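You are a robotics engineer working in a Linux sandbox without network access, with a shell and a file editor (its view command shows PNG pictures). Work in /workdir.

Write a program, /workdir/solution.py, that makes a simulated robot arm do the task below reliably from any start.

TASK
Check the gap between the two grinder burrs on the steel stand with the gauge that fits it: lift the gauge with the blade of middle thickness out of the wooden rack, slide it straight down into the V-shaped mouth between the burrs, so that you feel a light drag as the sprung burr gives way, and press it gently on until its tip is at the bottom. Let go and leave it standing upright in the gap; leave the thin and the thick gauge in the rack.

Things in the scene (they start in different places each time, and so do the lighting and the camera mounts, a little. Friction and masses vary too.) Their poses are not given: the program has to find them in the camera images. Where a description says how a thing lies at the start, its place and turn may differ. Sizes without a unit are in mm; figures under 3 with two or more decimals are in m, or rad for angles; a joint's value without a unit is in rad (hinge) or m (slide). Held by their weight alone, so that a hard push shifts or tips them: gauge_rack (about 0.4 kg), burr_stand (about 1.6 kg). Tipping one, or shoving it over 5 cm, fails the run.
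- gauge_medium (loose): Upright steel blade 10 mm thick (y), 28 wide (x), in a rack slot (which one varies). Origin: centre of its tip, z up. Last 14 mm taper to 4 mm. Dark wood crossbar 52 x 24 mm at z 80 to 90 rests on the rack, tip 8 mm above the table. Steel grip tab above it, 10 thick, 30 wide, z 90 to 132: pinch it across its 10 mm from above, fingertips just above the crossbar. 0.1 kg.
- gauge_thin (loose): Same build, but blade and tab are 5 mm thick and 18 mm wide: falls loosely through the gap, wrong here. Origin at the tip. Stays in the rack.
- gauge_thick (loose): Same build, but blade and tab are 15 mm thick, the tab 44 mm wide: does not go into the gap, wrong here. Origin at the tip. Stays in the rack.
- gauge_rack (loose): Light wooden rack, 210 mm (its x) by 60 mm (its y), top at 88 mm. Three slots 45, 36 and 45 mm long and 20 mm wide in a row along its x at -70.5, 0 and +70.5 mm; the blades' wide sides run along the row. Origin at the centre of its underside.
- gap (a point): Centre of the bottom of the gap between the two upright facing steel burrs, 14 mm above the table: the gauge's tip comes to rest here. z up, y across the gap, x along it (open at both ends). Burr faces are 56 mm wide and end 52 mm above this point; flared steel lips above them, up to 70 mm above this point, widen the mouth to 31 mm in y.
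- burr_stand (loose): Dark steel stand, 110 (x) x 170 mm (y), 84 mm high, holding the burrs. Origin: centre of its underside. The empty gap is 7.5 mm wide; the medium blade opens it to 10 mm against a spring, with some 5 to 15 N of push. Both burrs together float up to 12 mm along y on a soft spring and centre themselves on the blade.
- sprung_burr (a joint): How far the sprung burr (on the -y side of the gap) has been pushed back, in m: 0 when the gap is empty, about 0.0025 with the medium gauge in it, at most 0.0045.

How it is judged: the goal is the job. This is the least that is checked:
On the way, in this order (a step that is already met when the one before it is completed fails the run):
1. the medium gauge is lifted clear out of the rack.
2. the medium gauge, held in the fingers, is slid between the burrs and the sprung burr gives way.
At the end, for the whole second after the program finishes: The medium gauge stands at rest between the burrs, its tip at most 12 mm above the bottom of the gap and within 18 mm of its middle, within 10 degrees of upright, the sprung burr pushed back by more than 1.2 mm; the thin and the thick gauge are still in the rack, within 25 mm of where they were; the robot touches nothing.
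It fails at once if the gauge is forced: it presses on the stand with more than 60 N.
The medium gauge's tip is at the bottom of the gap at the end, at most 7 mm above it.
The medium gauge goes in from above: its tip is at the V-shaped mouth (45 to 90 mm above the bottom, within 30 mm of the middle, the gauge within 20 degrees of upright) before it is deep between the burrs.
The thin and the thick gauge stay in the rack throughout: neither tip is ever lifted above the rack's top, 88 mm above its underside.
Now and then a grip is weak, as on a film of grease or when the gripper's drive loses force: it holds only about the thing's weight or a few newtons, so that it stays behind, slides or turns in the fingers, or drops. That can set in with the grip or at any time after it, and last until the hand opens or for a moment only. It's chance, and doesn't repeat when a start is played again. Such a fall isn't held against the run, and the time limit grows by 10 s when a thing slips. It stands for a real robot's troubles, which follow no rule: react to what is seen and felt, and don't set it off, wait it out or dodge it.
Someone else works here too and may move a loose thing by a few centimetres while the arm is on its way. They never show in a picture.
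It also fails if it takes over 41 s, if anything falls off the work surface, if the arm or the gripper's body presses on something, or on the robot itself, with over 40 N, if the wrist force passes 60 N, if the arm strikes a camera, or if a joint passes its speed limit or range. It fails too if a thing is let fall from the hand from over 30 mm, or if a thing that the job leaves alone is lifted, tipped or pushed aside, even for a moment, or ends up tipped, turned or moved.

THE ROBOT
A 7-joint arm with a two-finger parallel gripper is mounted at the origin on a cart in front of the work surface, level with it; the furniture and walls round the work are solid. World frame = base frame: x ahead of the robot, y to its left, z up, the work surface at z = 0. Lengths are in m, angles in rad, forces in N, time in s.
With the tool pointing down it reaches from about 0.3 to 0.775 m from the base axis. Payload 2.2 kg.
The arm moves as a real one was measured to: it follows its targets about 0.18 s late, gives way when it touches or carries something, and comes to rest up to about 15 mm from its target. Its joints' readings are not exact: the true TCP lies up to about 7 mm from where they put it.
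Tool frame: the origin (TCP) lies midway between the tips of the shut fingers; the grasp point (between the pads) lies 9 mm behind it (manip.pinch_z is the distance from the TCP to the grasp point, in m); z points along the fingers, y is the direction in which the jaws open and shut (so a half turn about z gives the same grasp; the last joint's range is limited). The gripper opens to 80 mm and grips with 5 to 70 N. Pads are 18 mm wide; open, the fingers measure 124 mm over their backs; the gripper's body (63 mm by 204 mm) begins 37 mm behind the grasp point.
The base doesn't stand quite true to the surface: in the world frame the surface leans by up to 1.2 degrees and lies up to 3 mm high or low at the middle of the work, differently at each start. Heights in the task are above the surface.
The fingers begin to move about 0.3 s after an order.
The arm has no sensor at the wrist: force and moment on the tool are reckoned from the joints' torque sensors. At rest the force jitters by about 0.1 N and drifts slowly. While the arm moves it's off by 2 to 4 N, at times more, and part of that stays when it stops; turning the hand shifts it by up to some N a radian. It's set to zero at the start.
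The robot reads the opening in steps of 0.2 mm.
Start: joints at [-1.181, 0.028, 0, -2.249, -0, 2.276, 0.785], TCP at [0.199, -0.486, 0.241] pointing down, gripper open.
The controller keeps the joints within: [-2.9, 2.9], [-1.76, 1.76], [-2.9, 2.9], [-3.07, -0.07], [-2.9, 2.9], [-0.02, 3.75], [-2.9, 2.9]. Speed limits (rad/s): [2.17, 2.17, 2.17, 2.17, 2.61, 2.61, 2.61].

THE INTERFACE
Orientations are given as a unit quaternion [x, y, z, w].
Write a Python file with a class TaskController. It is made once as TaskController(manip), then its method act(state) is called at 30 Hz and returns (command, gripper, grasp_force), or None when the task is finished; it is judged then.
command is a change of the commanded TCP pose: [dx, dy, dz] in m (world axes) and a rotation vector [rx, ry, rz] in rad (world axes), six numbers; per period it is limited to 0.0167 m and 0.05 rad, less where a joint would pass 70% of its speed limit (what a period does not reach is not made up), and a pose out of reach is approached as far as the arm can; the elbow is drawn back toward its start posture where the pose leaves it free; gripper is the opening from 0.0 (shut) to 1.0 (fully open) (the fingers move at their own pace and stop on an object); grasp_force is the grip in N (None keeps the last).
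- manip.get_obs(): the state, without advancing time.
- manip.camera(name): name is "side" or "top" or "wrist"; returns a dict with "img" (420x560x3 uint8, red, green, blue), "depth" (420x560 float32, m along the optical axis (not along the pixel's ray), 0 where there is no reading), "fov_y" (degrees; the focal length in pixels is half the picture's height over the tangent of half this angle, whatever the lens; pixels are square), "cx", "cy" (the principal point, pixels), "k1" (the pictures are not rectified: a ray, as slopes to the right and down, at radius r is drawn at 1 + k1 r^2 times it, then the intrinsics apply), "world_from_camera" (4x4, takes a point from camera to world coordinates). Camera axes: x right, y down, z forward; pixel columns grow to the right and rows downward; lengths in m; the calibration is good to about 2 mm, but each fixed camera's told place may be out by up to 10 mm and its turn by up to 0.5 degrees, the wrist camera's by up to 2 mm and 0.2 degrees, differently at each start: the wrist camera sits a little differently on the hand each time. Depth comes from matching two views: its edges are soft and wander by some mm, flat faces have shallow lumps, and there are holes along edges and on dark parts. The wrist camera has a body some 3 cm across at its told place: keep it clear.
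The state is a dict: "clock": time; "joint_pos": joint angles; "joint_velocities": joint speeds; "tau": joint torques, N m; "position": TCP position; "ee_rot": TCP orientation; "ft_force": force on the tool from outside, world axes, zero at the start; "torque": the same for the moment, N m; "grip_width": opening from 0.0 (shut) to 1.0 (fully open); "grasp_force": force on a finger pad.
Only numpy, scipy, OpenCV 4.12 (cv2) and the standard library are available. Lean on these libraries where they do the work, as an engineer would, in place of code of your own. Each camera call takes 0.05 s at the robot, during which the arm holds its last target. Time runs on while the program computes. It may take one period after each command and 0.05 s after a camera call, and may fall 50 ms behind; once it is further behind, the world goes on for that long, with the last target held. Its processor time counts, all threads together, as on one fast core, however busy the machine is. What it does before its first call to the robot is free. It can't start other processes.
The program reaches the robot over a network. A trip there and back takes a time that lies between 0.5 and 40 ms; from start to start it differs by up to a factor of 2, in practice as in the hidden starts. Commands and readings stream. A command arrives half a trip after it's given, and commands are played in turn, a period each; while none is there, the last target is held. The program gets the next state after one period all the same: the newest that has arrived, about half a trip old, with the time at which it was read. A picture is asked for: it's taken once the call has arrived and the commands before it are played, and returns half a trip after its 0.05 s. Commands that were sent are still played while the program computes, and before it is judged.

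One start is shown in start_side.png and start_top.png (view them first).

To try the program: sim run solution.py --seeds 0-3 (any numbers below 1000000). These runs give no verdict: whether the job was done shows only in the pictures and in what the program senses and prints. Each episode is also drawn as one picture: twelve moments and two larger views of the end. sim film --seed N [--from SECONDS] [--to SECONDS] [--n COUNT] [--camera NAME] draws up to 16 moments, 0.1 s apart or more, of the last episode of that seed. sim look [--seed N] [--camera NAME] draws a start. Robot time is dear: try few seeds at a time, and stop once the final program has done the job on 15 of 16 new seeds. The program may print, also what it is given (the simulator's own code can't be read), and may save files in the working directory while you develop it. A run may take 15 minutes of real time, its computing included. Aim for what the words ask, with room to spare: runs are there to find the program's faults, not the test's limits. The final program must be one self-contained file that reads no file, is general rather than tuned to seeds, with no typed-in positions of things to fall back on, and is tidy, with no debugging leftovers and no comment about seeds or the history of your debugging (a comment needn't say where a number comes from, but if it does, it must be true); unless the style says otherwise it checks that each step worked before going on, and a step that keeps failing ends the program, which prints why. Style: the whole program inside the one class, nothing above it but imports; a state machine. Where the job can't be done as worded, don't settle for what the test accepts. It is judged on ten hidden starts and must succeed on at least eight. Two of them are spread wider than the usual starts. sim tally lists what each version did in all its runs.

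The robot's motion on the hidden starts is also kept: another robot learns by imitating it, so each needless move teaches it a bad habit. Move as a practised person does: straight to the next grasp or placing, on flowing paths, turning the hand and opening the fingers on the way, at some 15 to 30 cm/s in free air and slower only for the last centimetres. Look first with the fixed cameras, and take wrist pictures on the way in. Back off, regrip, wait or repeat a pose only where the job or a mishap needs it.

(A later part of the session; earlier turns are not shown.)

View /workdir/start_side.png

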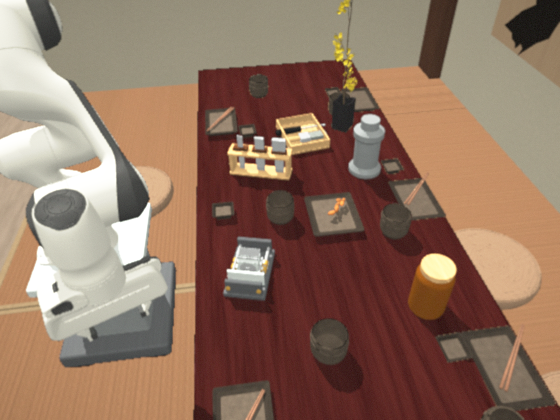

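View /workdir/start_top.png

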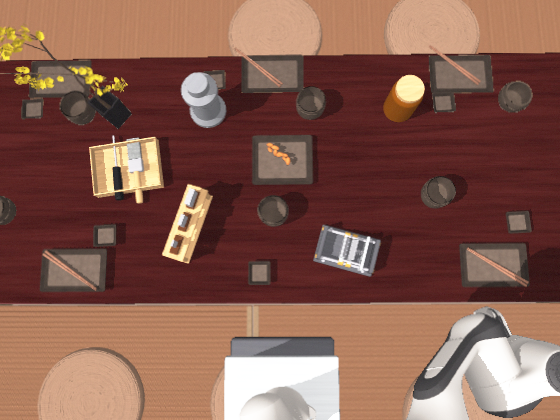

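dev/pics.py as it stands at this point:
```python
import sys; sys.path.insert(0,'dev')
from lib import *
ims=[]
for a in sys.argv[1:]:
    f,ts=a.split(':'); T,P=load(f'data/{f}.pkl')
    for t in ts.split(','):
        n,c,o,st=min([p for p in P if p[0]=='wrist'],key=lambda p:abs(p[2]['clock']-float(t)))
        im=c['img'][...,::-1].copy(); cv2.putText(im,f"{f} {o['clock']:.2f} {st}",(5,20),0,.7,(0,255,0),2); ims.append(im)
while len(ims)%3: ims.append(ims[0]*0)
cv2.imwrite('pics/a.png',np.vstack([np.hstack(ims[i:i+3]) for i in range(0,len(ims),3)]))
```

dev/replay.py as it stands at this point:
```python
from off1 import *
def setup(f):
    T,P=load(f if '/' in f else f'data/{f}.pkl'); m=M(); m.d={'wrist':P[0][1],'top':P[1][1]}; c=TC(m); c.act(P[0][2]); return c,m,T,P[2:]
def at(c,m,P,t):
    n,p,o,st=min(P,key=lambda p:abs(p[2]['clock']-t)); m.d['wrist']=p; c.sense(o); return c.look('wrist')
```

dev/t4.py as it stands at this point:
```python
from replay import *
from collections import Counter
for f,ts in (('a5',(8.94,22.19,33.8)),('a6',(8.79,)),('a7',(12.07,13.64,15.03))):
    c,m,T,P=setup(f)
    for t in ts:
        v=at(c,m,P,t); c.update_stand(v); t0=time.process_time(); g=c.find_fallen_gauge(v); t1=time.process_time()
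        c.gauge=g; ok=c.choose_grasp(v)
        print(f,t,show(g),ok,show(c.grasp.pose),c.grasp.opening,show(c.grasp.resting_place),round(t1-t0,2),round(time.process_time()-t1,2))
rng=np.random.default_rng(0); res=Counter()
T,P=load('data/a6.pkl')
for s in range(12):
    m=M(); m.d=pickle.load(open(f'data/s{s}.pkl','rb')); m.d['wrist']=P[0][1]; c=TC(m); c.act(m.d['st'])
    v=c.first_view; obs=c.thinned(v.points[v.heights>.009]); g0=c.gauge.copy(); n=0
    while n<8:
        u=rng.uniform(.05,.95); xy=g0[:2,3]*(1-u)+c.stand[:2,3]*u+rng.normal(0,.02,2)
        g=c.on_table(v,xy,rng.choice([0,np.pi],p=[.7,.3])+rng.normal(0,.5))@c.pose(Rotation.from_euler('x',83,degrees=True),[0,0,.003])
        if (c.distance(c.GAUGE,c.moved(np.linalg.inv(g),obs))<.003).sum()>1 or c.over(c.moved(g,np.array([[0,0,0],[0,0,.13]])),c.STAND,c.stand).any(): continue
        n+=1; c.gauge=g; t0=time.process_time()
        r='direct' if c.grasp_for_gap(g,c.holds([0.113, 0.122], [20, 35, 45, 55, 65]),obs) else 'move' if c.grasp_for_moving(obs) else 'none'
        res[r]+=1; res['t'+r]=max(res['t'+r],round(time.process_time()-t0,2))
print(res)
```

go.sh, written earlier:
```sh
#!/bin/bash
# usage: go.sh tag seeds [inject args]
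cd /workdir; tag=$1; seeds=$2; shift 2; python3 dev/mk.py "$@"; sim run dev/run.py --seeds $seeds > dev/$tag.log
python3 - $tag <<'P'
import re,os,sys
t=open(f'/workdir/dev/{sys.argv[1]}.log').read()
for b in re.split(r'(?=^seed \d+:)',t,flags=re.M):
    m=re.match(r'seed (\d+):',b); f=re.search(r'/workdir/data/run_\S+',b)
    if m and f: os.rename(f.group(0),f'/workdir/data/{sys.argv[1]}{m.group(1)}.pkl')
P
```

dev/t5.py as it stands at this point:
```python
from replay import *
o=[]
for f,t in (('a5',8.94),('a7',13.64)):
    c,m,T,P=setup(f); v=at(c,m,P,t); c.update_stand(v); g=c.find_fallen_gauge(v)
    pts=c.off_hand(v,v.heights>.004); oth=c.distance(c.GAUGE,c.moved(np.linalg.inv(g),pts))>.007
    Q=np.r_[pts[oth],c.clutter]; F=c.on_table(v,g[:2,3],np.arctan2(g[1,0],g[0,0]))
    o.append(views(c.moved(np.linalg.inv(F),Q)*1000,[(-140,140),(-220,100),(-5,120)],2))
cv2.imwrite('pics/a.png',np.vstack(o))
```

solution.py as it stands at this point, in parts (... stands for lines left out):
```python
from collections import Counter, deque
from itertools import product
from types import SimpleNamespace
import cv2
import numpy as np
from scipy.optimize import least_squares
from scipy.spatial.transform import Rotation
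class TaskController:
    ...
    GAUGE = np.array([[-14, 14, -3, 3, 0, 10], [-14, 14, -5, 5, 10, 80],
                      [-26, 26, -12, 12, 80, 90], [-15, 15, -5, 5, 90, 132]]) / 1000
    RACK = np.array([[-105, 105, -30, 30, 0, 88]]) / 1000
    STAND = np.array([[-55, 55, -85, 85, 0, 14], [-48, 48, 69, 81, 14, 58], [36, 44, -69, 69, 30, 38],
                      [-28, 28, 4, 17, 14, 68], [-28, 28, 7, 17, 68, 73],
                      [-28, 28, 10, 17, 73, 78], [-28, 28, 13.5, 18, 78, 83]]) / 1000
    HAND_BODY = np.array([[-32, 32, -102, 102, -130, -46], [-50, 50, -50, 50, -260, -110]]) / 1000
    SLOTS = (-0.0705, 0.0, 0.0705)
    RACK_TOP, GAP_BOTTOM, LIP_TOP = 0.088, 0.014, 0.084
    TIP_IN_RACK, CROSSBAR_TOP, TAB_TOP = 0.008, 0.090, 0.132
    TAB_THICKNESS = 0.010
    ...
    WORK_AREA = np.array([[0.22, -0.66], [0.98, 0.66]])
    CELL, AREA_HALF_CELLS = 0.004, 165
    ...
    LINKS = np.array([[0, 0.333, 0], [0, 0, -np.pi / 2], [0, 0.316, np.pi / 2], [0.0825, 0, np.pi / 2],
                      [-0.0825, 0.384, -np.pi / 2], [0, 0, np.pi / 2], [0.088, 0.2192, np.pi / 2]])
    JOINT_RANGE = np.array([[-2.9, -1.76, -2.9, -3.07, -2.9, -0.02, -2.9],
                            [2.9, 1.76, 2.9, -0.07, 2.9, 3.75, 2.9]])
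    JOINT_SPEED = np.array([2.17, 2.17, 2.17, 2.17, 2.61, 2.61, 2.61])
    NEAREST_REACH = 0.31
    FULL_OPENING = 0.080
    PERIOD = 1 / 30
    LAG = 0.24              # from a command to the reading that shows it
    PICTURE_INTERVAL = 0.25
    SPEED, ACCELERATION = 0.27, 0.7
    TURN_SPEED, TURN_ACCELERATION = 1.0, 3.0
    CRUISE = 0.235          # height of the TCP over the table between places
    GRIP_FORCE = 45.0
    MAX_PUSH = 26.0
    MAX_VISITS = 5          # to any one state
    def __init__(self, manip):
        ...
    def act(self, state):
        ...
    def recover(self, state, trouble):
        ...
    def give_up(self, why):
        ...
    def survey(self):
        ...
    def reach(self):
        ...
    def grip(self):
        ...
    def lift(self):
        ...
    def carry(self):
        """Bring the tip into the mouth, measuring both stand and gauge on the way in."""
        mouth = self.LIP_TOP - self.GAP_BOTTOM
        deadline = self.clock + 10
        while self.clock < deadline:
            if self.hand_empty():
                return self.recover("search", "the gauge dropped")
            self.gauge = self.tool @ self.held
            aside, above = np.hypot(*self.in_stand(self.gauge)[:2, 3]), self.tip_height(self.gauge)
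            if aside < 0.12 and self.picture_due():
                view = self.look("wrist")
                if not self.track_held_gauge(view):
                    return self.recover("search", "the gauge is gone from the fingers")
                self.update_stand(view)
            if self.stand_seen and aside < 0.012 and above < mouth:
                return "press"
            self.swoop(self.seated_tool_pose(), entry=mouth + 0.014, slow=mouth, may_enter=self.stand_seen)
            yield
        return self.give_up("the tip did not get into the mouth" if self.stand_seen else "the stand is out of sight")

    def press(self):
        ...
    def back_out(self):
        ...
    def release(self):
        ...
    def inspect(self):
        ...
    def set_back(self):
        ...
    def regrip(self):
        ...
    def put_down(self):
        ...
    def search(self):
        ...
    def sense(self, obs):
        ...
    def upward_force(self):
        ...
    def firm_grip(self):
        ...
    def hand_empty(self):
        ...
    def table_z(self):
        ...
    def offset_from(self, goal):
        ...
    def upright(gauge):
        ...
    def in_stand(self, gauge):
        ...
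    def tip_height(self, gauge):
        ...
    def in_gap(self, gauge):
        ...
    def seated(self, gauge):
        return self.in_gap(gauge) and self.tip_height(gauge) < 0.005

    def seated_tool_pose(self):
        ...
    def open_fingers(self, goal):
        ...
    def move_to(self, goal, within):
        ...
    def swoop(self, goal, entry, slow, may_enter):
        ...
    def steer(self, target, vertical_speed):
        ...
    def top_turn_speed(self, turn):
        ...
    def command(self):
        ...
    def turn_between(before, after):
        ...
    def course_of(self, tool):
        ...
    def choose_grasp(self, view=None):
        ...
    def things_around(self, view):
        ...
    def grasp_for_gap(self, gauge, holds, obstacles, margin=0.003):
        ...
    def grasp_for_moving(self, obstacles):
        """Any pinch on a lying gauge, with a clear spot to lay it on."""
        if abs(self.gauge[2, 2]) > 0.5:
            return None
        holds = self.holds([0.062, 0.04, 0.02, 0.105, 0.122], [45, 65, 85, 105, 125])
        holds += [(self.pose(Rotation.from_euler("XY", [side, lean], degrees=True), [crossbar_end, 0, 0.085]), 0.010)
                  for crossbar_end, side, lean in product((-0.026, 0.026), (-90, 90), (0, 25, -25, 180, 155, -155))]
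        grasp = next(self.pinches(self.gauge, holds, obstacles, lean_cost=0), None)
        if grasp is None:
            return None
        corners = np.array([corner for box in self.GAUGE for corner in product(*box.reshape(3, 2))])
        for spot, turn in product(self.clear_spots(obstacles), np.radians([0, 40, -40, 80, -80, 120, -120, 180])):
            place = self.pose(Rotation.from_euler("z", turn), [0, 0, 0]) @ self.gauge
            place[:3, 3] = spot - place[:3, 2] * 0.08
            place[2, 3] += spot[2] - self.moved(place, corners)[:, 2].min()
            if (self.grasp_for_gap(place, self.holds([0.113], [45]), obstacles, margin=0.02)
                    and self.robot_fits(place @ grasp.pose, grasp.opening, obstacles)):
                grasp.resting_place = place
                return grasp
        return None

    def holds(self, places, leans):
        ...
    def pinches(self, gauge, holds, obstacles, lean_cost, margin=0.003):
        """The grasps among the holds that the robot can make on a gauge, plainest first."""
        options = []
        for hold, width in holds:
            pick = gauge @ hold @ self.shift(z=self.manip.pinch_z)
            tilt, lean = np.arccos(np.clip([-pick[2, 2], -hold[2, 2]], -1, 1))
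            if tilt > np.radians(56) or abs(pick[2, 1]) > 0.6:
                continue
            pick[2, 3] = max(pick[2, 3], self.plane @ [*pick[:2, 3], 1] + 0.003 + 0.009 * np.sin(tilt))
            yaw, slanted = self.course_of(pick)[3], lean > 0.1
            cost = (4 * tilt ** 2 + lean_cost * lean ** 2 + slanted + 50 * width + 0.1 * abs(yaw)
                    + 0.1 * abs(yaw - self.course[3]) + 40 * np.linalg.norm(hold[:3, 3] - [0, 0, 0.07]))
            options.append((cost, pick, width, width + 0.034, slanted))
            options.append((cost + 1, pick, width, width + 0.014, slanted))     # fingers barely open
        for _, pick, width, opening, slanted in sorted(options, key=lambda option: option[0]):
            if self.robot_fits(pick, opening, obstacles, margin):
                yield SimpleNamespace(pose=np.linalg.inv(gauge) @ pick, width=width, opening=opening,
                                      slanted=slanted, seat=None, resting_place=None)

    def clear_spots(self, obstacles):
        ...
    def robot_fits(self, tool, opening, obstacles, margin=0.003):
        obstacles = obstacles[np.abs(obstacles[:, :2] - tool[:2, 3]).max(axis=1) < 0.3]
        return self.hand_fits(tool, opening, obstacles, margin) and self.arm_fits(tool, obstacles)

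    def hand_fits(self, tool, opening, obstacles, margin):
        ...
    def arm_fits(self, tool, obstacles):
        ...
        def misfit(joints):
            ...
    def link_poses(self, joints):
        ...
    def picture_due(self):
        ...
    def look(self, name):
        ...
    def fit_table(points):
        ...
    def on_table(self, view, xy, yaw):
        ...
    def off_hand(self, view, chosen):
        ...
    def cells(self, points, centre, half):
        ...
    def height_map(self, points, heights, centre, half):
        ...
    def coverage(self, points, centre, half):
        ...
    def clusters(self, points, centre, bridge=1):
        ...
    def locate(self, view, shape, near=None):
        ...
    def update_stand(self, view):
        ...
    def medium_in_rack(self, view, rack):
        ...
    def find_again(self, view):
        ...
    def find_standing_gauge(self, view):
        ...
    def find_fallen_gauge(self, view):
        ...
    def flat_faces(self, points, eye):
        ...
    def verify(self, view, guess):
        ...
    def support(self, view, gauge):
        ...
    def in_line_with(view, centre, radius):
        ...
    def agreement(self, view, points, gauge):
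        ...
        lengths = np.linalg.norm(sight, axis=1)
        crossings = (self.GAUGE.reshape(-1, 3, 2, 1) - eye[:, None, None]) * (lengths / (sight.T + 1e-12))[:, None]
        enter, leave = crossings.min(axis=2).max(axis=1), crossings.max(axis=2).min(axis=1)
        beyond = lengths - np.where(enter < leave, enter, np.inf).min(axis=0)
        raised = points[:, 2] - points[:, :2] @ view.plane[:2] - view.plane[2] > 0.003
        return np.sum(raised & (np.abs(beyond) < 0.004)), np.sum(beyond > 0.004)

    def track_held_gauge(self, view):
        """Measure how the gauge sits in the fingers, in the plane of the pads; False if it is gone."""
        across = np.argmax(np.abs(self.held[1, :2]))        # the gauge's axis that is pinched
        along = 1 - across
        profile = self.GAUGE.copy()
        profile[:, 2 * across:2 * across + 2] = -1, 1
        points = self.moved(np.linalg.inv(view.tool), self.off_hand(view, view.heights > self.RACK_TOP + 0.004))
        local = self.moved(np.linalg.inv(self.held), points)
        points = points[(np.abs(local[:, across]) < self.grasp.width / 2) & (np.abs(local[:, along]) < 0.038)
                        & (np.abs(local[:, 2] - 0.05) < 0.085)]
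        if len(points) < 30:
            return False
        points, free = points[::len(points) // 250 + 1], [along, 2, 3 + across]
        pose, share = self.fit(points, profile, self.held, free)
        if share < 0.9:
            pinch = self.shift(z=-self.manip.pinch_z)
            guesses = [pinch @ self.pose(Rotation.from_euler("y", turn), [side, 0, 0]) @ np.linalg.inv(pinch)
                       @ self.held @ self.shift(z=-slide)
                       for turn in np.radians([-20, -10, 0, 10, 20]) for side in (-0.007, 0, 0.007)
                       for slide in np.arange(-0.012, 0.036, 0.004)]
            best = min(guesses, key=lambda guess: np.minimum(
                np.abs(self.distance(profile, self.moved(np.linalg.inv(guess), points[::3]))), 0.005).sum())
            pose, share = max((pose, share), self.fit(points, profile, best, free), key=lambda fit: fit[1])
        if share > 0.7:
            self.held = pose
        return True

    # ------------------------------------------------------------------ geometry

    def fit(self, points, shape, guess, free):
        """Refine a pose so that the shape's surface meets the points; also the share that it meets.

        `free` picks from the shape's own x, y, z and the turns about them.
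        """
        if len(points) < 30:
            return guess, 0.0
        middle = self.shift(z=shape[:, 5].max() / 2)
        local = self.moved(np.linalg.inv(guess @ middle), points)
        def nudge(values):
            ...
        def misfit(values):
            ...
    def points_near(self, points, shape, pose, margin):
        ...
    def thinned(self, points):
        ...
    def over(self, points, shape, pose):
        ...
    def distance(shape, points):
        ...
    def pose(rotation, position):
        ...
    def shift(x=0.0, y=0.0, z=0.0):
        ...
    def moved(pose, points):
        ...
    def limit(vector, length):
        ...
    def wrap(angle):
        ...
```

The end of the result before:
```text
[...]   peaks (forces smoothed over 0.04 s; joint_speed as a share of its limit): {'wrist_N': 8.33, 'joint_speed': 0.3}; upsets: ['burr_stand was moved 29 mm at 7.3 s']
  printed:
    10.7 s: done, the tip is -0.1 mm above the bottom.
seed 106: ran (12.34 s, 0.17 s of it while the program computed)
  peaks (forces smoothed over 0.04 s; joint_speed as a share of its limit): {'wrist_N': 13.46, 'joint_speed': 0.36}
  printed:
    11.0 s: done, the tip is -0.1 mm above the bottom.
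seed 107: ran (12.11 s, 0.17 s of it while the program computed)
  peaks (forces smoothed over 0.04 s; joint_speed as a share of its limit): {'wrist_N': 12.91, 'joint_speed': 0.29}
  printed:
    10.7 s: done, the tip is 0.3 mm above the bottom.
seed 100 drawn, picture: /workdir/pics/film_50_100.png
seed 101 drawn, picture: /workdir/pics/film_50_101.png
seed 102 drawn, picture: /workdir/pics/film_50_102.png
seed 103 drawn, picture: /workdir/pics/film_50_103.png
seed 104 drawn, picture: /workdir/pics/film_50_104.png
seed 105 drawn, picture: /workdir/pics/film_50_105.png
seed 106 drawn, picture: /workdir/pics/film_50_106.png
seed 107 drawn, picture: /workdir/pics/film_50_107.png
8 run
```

```bash
cd /workdir; cat > dev/ends.py <<'E'
import cv2,numpy as np,sys
ims=[]
for f in sys.argv[1:]:
    im=cv2.imread(f)[675:]; im=cv2.resize(np.clip(im*1.5,0,255).astype(np.uint8),(900,338)); cv2.putText(im,f.split('_')[-1],(5,330),0,.7,(0,255,0),2); ims.append(im)
while len(ims)%2: ims.append(ims[0]*0)
cv2.imwrite('pics/a.png',np.vstack([np.hstack(ims[i:i+2]) for i in range(0,len(ims),2)]))
E
python3 dev/ends.py pics/film_50_10*.png
```

View /workdir/pics/a.png

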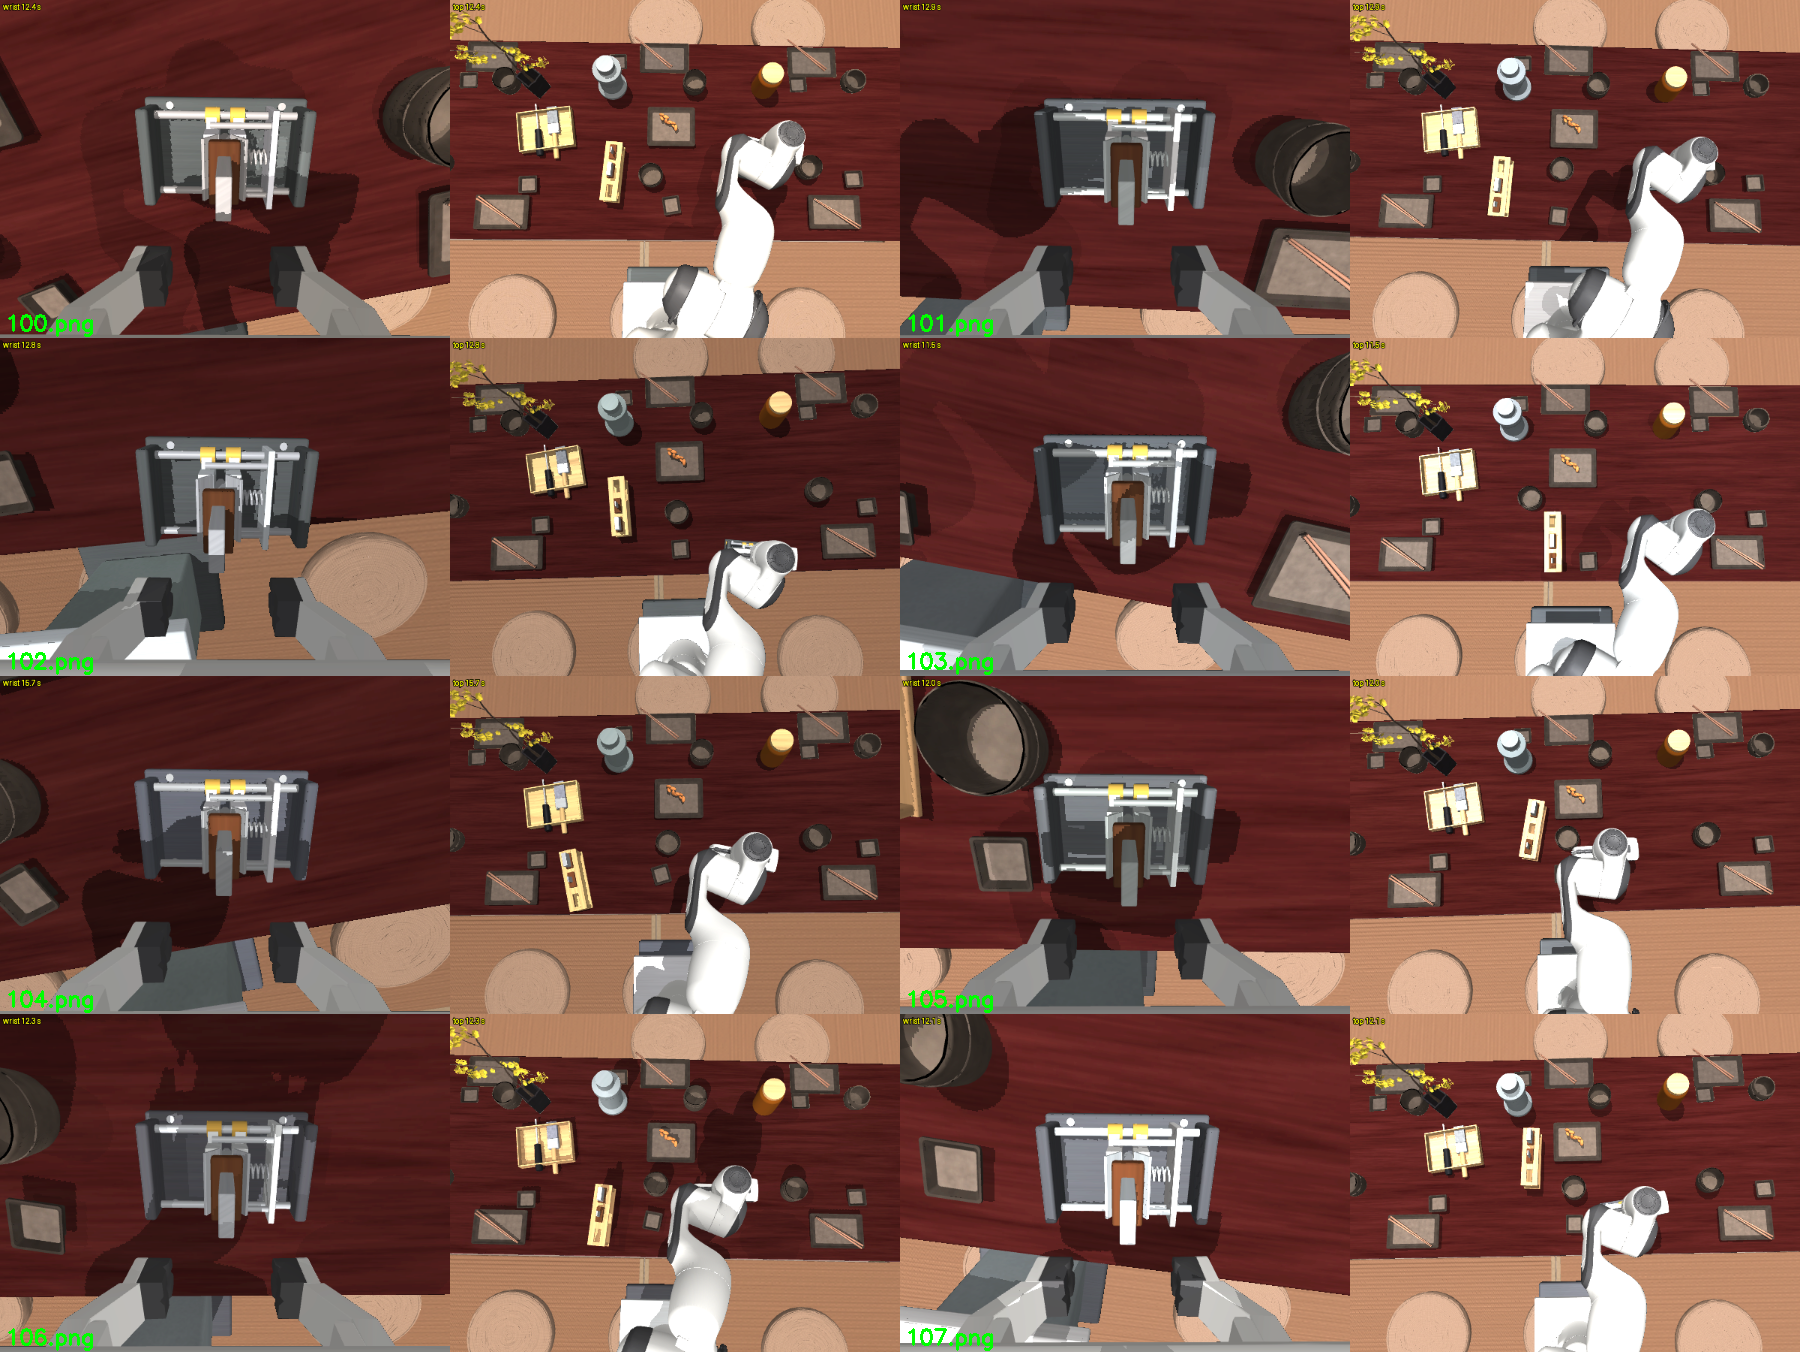

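```bash
cd /workdir; cat >> dev/rec.py <<'E'
    def update_stand(s,v):
        super().update_stand(v)
        if INJECT and INJECT[0]=='standoff' and s.state=='carry' and s.visits['carry']==1: s.stand=s.stand@s.shift(y=float(INJECT[1]))
    def find_again(s,v):
        r=super().find_again(v)
        if INJECT and INJECT[0]=='standoff' and r is not None and s.state=='reach' and s.tool[2,3]>.18 and not s.visits['grip']: r=r@s.shift(x=.015,y=.025)
        return r
E
dev/go.sh j 20 standoff 0.02 & sleep 4; wait; dev/go.sh k 21 standoff -0.018; dev/go.sh l 15 near 0.04 0.6 18;  cat dev/[jkl].log | grep -v -e ' held ' -e ' locate ' -e 'standing \['
```

```text
seed 20: ran (18.09 s, 0.15 s of it while the program computed)
  peaks (forces smoothed over 0.04 s; joint_speed as a share of its limit): {'wrist_N': 12.77, 'joint_speed': 0.32}; upsets: ['burr_stand was moved 26 mm at 11.4 s']
  printed:
    /workdir/data/run_1799219744427_2704.pkl
         0.00 grasp True (array([  0.,   0.,  95.,   0.,   0., 180.]), 0.044000000000000004, None) 0.01s
    0.00 reach  tcp [ 200. -486.  242.] w 80.0 F 0.0
         3.22 grasp True (array([  0.,   0.,  95.,   0.,   0., 180.]), 0.044000000000000004, None) 0.01s
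         4.04 grasp True (array([  0.,  -0.,  95.,   0.,   0., 180.]), 0.044000000000000004, None) 0.01s
         4.29 standing None
         4.57 standing None
    5.66 grip  tcp [496. 258. 114.] w 43.9 F 0.0
    6.39 lift  tcp [496. 259. 103.] w 9.7 F 45.0
    6.6 s, lift: the grip went weak.
    6.62 set_back  tcp [496. 259. 103.] w 9.9 F 19.4
    7.60 regrip  tcp [497. 259. 106.] w 9.9 F 18.5
    8.07 grip  tcp [499. 260. 103.] w 19.9 F 0.0
    8.80 lift  tcp [498. 260. 102.] w 9.7 F 45.0
    9.62 carry  tcp [496. 258. 187.] w 9.7 F 45.0
    12.36 press  tcp [ 468. -238.  183.] w 9.7 F 45.0
    12.7 s, press: the tip is not in the mouth.
    12.67 back_out  tcp [ 465. -234.  168.] w 9.7 F 45.0
    13.48 carry  tcp [ 466. -245.  193.] w 9.7 F 45.0
    14.07 press  tcp [ 460. -249.  184.] w 9.7 F 45.0
    15.36 release  tcp [ 466. -253.  114.] w 9.7 F 45.1
    15.91 inspect  tcp [ 467. -253.  114.] w 19.6 F 0.0
    16.7 s: done, the tip is -0.1 mm above the bottom.
    16.71 None  tcp [ 464. -250.  187.] w 43.9 F 0.0
seed 20 drawn, picture: /workdir/pics/film_51_20.png
1 run
seed 21: ran (15.74 s, 0.16 s of it while the program computed)
  peaks (forces smoothed over 0.04 s; joint_speed as a share of its limit): {'wrist_N': 10.46, 'joint_speed': 0.33}
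  printed:
    /workdir/data/run_1799219777257_2728.pkl
         0.00 grasp True (array([ -0.,   0.,  95.,   0.,   0., 180.]), 0.044000000000000004, None) 0.01s
    0.00 reach  tcp [ 200. -486.  242.] w 80.0 F 0.0
         3.33 grasp True (array([  0.,   0.,  95.,   0.,   0., 180.]), 0.044000000000000004, None) 0.01s
         4.15 grasp True (array([  0.,  -0.,  95.,   0.,   0., 180.]), 0.044000000000000004, None) 0.01s
         4.40 standing None
         4.67 standing None
    5.95 grip  tcp [612. 213. 117.] w 43.9 F 0.0
    6.68 lift  tcp [613. 213. 104.] w 9.7 F 45.0
    7.50 carry  tcp [618. 215. 185.] w 9.7 F 45.0
    10.05 press  tcp [ 460. -189.  191.] w 9.7 F 45.0
    10.3 s, press: the tip is not in the mouth.
    10.32 back_out  tcp [ 463. -191.  173.] w 9.7 F 45.2
    11.17 carry  tcp [ 463. -193.  202.] w 9.7 F 45.0
    11.78 press  tcp [ 466. -177.  191.] w 9.7 F 45.0
    13.04 release  tcp [ 470. -180.  121.] w 9.7 F 45.0
    13.58 inspect  tcp [ 470. -179.  121.] w 19.6 F 0.0
    14.3 s: done, the tip is 0.2 mm above the bottom.
    14.35 None  tcp [ 465. -176.  188.] w 43.9 F 0.0
seed 21 drawn, picture: /workdir/pics/film_52_21.png
1 run
seed 15: ran (24.2 s, 0.57 s of it while the program computed)
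  peaks (forces smoothed over 0.04 s; joint_speed as a share of its limit): {'wrist_N': 11.72, 'joint_speed': 0.35}
  printed:
    /workdir/data/run_1799219807950_2753.pkl
         0.00 grasp True (array([  0.,   0.,  95.,   0.,   0., 180.]), 0.044000000000000004, None) 0.01s
    0.00 reach  tcp [ 200. -486.  242.] w 80.0 F 0.0
    4.18 grip  tcp [542. 157. 118.] w 43.9 F 0.0
    4.92 lift  tcp [543. 156. 105.] w 9.7 F 45.0
    5.72 carry  tcp [544. 157. 187.] w 9.7 F 45.0
       INJECT
    7.52 press  tcp [475. -98. 178.] w 16.2 F 0.0
    9.5 s, press: the blade does not seat.
    9.52 back_out  tcp [ 478. -104.  102.] w 9.7 F 46.9
    10.72 carry  tcp [ 478. -102.  221.] w 9.7 F 45.8
    11.32 press  tcp [ 475. -103.  212.] w 9.7 F 45.8
    14.08 release  tcp [ 462. -100.  104.] w 9.7 F 46.7
    14.58 inspect  tcp [ 462. -100.  104.] w 17.2 F 0.8
         15.38 standing None
         15.38 verify None
    15.4 s, inspect: the gauge does not stand on the bottom of the gap.
    15.38 search  tcp [ 473. -101.  180.] w 43.9 F 0.0
         15.85 standing None
         15.85 fallen [ 473.3 -101.3   15.2  -17.5  -10.     0.6] 0.38s
         15.85 grasp True (array([  0.,  -0.,  95.,   0.,   0., 180.]), 0.044000000000000004, None) 0.02s
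    15.85 reach  tcp [ 471. -100.  206.] w 43.9 F 0.0
    17.62 grip  tcp [456. -98. 121.] w 43.9 F 0.0
    18.36 lift  tcp [456. -98. 110.] w 9.7 F 45.0
    19.06 press  tcp [458. -99. 161.] w 9.7 F 45.0
    21.49 release  tcp [ 474. -103.  109.] w 9.7 F 45.0
    21.99 inspect  tcp [ 474. -103.  109.] w 17.2 F 0.0
    22.8 s: done, the tip is -0.2 mm above the bottom.
    22.82 None  tcp [ 481. -104.  179.] w 43.9 F 0.0
seed 15 drawn, picture: /workdir/pics/film_53_15.png
1 run
```

```bash
cd /workdir; sed -n '14,75p' dev/l.log | grep -v locate; sed -n 4,22p dev/j.log; grep -A8 set_back dev/j.log | head -12; python3 dev/pics.py l15:7.7,9.5,11.3,14.08,15.38,19.1 j20:4.29,4.57,7.3
```

View /workdir/pics/a.png

```text
    4.92 lift  tcp [543. 156. 105.] w 9.7 F 45.0
         5.32 held [  2.5  -0.   94.3   0.   -0.3 180. ] True
         5.58 held [  2.5  -0.   94.3   0.   -0.3 180. ] True
    5.72 carry  tcp [544. 157. 187.] w 9.7 F 45.0
         6.72 held [  2.5  -0.   94.4   0.   -0.3 180. ] True
         6.98 held [  2.4  -0.   94.3   0.   -0.4 180. ] True
       INJECT
         7.25 held [  2.5  -0.   94.4   0.   -0.4 180. ] True
         7.52 held [  3.7  -0.  122.    0.    0.1 180. ] True
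    7.52 press  tcp [475. -98. 178.] w 16.2 F 0.0
         9.52 held [ -5.6   0.  128.9   0.  -12.  180. ] True
    9.5 s, press: the blade does not seat.
    9.52 back_out  tcp [ 478. -104.  102.] w 9.7 F 46.9
    10.72 carry  tcp [ 478. -102.  221.] w 9.7 F 45.8
         10.78 held [ -5.6   0.  129.3   0.  -11.1 180. ] True
         11.05 held [ -5.5   0.  129.2   0.  -11.  180. ] True
         11.32 held [ -5.7   0.  129.2   0.  -11.3 180. ] True
    11.32 press  tcp [ 475. -103.  212.] w 9.7 F 45.8
         11.58 held [ -5.5   0.  129.1   0.  -11.1 180. ] True
         14.08 held [ -5.1   0.  130.9   0.   -4.8 180. ] True
    14.08 release  tcp [ 462. -100.  104.] w 9.7 F 46.7
    14.58 inspect  tcp [ 462. -100.  104.] w 17.2 F 0.8
         15.38 standing None
         15.38 verify None
    15.4 s, inspect: the gauge does not stand on the bottom of the gap.
    15.38 search  tcp [ 473. -101.  180.] w 43.9 F 0.0
         15.85 standing None
         15.85 fallen [ 473.3 -101.3   15.2  -17.5  -10.     0.6] 0.38s
         15.85 grasp True (array([  0.,  -0.,  95.,   0.,   0., 180.]), 0.044000000000000004, None) 0.02s
    15.85 reach  tcp [ 471. -100.  206.] w 43.9 F 0.0
    17.62 grip  tcp [456. -98. 121.] w 43.9 F 0.0
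    18.36 lift  tcp [456. -98. 110.] w 9.7 F 45.0
    19.06 press  tcp [458. -99. 161.] w 9.7 F 45.0
         19.12 held [  0.8  -0.   96.3   0.   -0.2 180. ] True
         19.39 held [  0.7  -0.   96.3   0.   -0.2 180. ] True
         19.66 held [  0.6  -0.   96.4   0.   -0.3 180. ] True
         19.93 held [  0.7  -0.   96.3   0.   -0.4 180. ] True
         20.19 held [  0.7  -0.   96.3   0.   -0.3 180. ] True
         20.46 held [  0.7  -0.   96.4   0.   -0.3 180. ] True
         21.49 held [  0.8  -0.   96.3   0.   -0.9 180. ] True
    21.49 release  tcp [ 474. -103.  109.] w 9.7 F 45.0
    21.99 inspect  tcp [ 474. -103.  109.] w 17.2 F 0.0
    /workdir/data/run_1799219744427_2704.pkl
         0.00 locate [432.4 217.3   5.6  31.5   0.2  -1.1]
         0.00 locate [ 486.6 -271.1   14.6    0.3   -0.4   -1. ]
         0.00 grasp True (array([  0.,   0.,  95.,   0.,   0., 180.]), 0.044000000000000004, None) 0.01s
    0.00 reach  tcp [ 200. -486.  242.] w 80.0 F 0.0
         3.22 standing [500.3 255.8   7.5  30.7  -0.8  -1.8]
         3.22 grasp True (array([  0.,   0.,  95.,   0.,   0., 180.]), 0.044000000000000004, None) 0.01s
         3.49 standing [499.9 256.8   7.6  30.6  -0.9  -1.8]
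         3.77 standing [500.6 257.4   7.7  30.5  -1.   -1.7]
         4.04 standing [499.9 258.4   7.6  29.4  -1.1  -1.6]
         4.04 grasp True (array([  0.,  -0.,  95.,   0.,   0., 180.]), 0.044000000000000004, None) 0.01s
         4.29 standing None
         4.57 standing None
         4.84 standing [499.6 259.5   7.4  30.5  -1.   -1.6]
         5.12 standing [500.4 258.1   7.6  29.3  -1.1  -1.6]
    5.66 grip  tcp [496. 258. 114.] w 43.9 F 0.0
    6.39 lift  tcp [496. 259. 103.] w 9.7 F 45.0
    6.6 s, lift: the grip went weak.
    6.62 set_back  tcp [496. 259. 103.] w 9.9 F 19.4
    6.62 set_back  tcp [496. 259. 103.] w 9.9 F 19.4
         6.69 held [ -1.2  -0.   95.3   0.   -0.1 180. ] True
         6.94 held [ -1.1  -0.   95.4   0.   -0.1 180. ] True
         7.22 held [ -1.2  -0.   95.3   0.   -0.  180. ] True
         7.49 held [ -1.1  -0.   95.4   0.   -0.1 180. ] True
    7.60 regrip  tcp [497. 259. 106.] w 9.9 F 18.5
    8.07 grip  tcp [499. 260. 103.] w 19.9 F 0.0
    8.80 lift  tcp [498. 260. 102.] w 9.7 F 45.0
         9.20 held [ -1.4  -0.   94.5   0.    0.1 180. ] True
```

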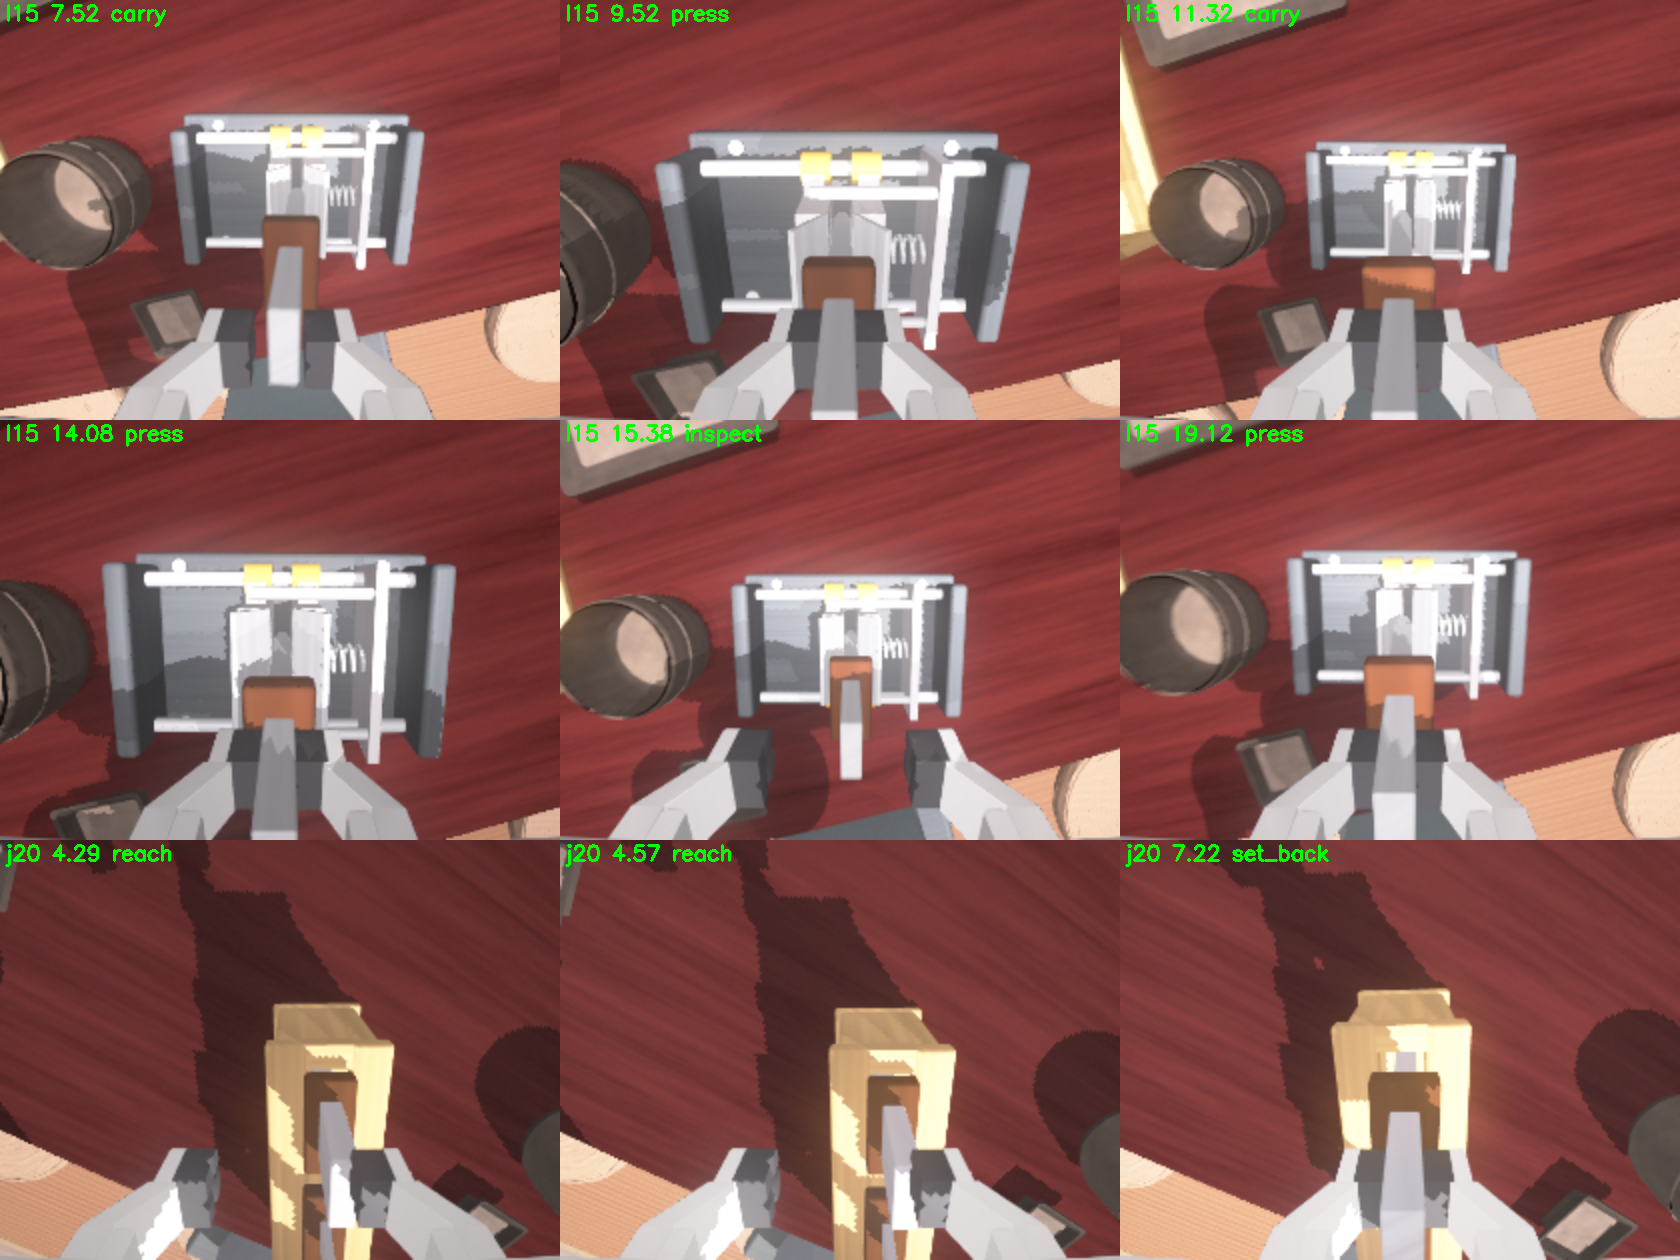

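```bash
cd /workdir; python3 - <<'E'
exec(open('dev/ed.py').read())
between('    def track_held_gauge','    # ------------------------------------------------------------------ geometry','''    def track_held_gauge(self, view):
        """Measure how the gauge sits in the fingers, in the plane of the pads; False if it is gone."""
        planned = np.linalg.inv(self.grasp.pose)
        across = np.argmax(np.abs(planned[1, :2]))      # the gauge's axis that is pinched
        along = 1 - across
        profile = self.GAUGE.copy()
        profile[:, 2 * across:2 * across + 2] = -1, 1
        points = self.moved(np.linalg.inv(view.tool), self.off_hand(view, view.heights > self.RACK_TOP + 0.004))
        local = self.moved(self.grasp.pose, points)
        points = points[(np.abs(local[:, across]) < self.grasp.width / 2) & (np.abs(local[:, along]) < 0.038)
                        & (np.abs(local[:, 2] - 0.05) < 0.09)]
        if len(points) < 30:
            return False
        points, free = points[::len(points) // 250 + 1], [along, 2, 3 + across]

        def misfit(held):
            distances = self.distance(profile, self.moved(np.linalg.inv(held), points[::2]))
            return np.mean(np.minimum(np.abs(distances), 0.005))

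        fits = [self.fit(points, profile, self.held, free)]
        if fits[0][1] < 0.95 or np.linalg.norm((fits[0][0] - planned)[:3, 3]) > 0.008:
            pinch = self.shift(z=-self.manip.pinch_z)
            guesses = [pinch @ self.pose(Rotation.from_euler("y", turn, degrees=True), [side, 0, 0])
                       @ np.linalg.inv(pinch) @ planned @ self.shift(z=-slide)
                       for turn, side, slide in product((-20, -10, 0, 10, 20), (-0.006, 0, 0.006),
                                                        np.arange(-0.004, 0.038, 0.004))]
            fits += [self.fit(points, profile, guess, free) for guess in sorted(guesses, key=misfit)[:2]]
        held, share = min(fits, key=lambda fit: misfit(fit[0]))
        if share > 0.7:
            self.held = held
        return True

''')
rep("self.in_gap(gauge) and self.tip_height(gauge) < 0.005","self.in_gap(gauge) and abs(self.tip_height(gauge)) < 0.005")
rep("if self.stand_seen and aside < 0.012 and above < mouth:","if self.stand_seen and aside < 0.012 and above < mouth and self.due_rate[2] < 0:")
rep('''        for spot, turn in product(self.clear_spots(obstacles), np.radians([0, 40, -40, 80, -80, 120, -120, 180])):
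''','''        turns = np.radians([0, 40, -40, 80, -80, 120, -120, 180])
        for margin, spot, turn in product((0.02, 0.008), self.clear_spots(obstacles), turns):
''')
rep("obstacles, margin=0.02)","obstacles, margin)")
save()
E
cd dev; cat > t12.py <<'E'
from replay import *
for f,t0,t1 in (('l15',7,14.2),('d8',4.7,5.2),('d10',5.6,6.1),('h15',6.5,9),('f14',7.8,10),('f15',7,8),('j20',6.6,12)):
    c,m,T,P=setup(f); c.held=np.linalg.inv(c.grasp.pose)
    for p in P:
        if t0<p[2]['clock']<t1 and p[3] in('lift','carry','press','set_back'):
            v=at(c,m,P,p[2]['clock']); t=time.process_time(); r=c.track_held_gauge(v); print(f,round(p[2]['clock'],2),p[3],r,show(np.linalg.inv(c.held)),round(time.process_time()-t,3))
T,P=load('data/j20.pkl'); print(min(r[0]['position'][2] for r in T if 4<r[0]['clock']<4.9))
E
OMP_NUM_THREADS=1 python3 t12.py; OMP_NUM_THREADS=1 python3 t4.py | tail -1
```

```text
l15 7.25 carry True [  2.5  -0.   94.4   0.   -0.5 180. ] 0.006
l15 7.52 carry True [  3.7  -0.  122.    0.    0.1 180. ] 0.031
l15 9.52 press True [  5.7  -0.   89.8   0.   -2.  180. ] 0.037
l15 10.78 carry True [  5.6  -0.   89.7   0.   -1.5 180. ] 0.028
l15 11.05 carry True [  5.7  -0.   89.8   0.   -1.5 180. ] 0.029
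l15 11.32 carry True [  5.6  -0.   89.6   0.   -1.8 180. ] 0.028
l15 11.58 press True [  5.6  -0.   89.8   0.   -1.5 180. ] 0.027
l15 14.08 press True [  5.8  -0.   89.7   0.   -2.  180. ] 0.029
d8 4.88 set_back True [  1.7   0.   96.9   0.   -0.3 180. ] 0.005
d8 5.14 set_back True [  3.6   0.  120.3   0.   -0.6 180. ] 0.029
d10 5.72 set_back True [  4.3   0.   96.9   0.   -0.7 180. ] 0.007
d10 5.97 set_back True [  5.1   0.  125.    0.   -0.9 180. ] 0.027
h15 6.73 carry True [  2.1  -0.   94.4   0.   -0.4 180. ] 0.005
h15 7.0 carry True [  2.1  -0.   94.3   0.   -0.4 180. ] 0.003
h15 7.27 carry True [  2.2  -0.   94.4   0.   -0.3 180. ] 0.003
h15 7.53 carry True [  4.1  -0.  130.3   0.   -1.2 180. ] 0.029
h15 7.8 press True [  3.8  -0.  120.    0.   -2.  180. ] 0.031
h15 8.7 press True [  3.9  -0.  118.9   0.   -3.1 180. ] 0.027
f14 7.86 carry True [  1.4  -0.   94.3   0.   -0.  180. ] 0.006
f14 8.12 carry True [  1.5  -0.   94.3   0.   -0.1 180. ] 0.003
f14 8.39 carry True [  2.6   0.  122.7   0.   -0.2 180. ] 0.031
f14 9.79 press True [  6.2   0.  111.6   0.   -0.  180. ] 0.03
f15 7.24 carry True [  1.7  -0.   94.3   0.   -0.3 180. ] 0.006
f15 7.51 carry True [  3.2  -0.  131.4   0.   -1.2 180. ] 0.032
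j20 6.69 set_back True [ -1.2   0.   95.3   0.   -0.1 180. ] 0.004
j20 6.94 set_back True [ -1.1   0.   95.3   0.   -0.2 180. ] 0.003
j20 7.22 set_back True [ -1.2   0.   95.3   0.   -0.3 180. ] 0.004
j20 7.49 set_back True [ -1.1   0.   95.3   0.   -0.2 180. ] 0.003
j20 9.2 lift True [ -1.4   0.   94.5   0.    0.1 180. ] 0.004
j20 9.47 lift True [ -1.4   0.   94.5   0.   -0.  180. ] 0.003
j20 11.59 carry True [ -1.4   0.   94.5   0.   -0.1 180. ] 0.003
j20 11.87 carry True [ -1.4   0.   94.4   0.   -0.1 180. ] 0.003
0.139178203699098
Counter({'move': 52, 'direct': 34, 'none': 10, 'tmove': 1.73, 'tnone': 1.28, 'tdirect': 0.11})
```

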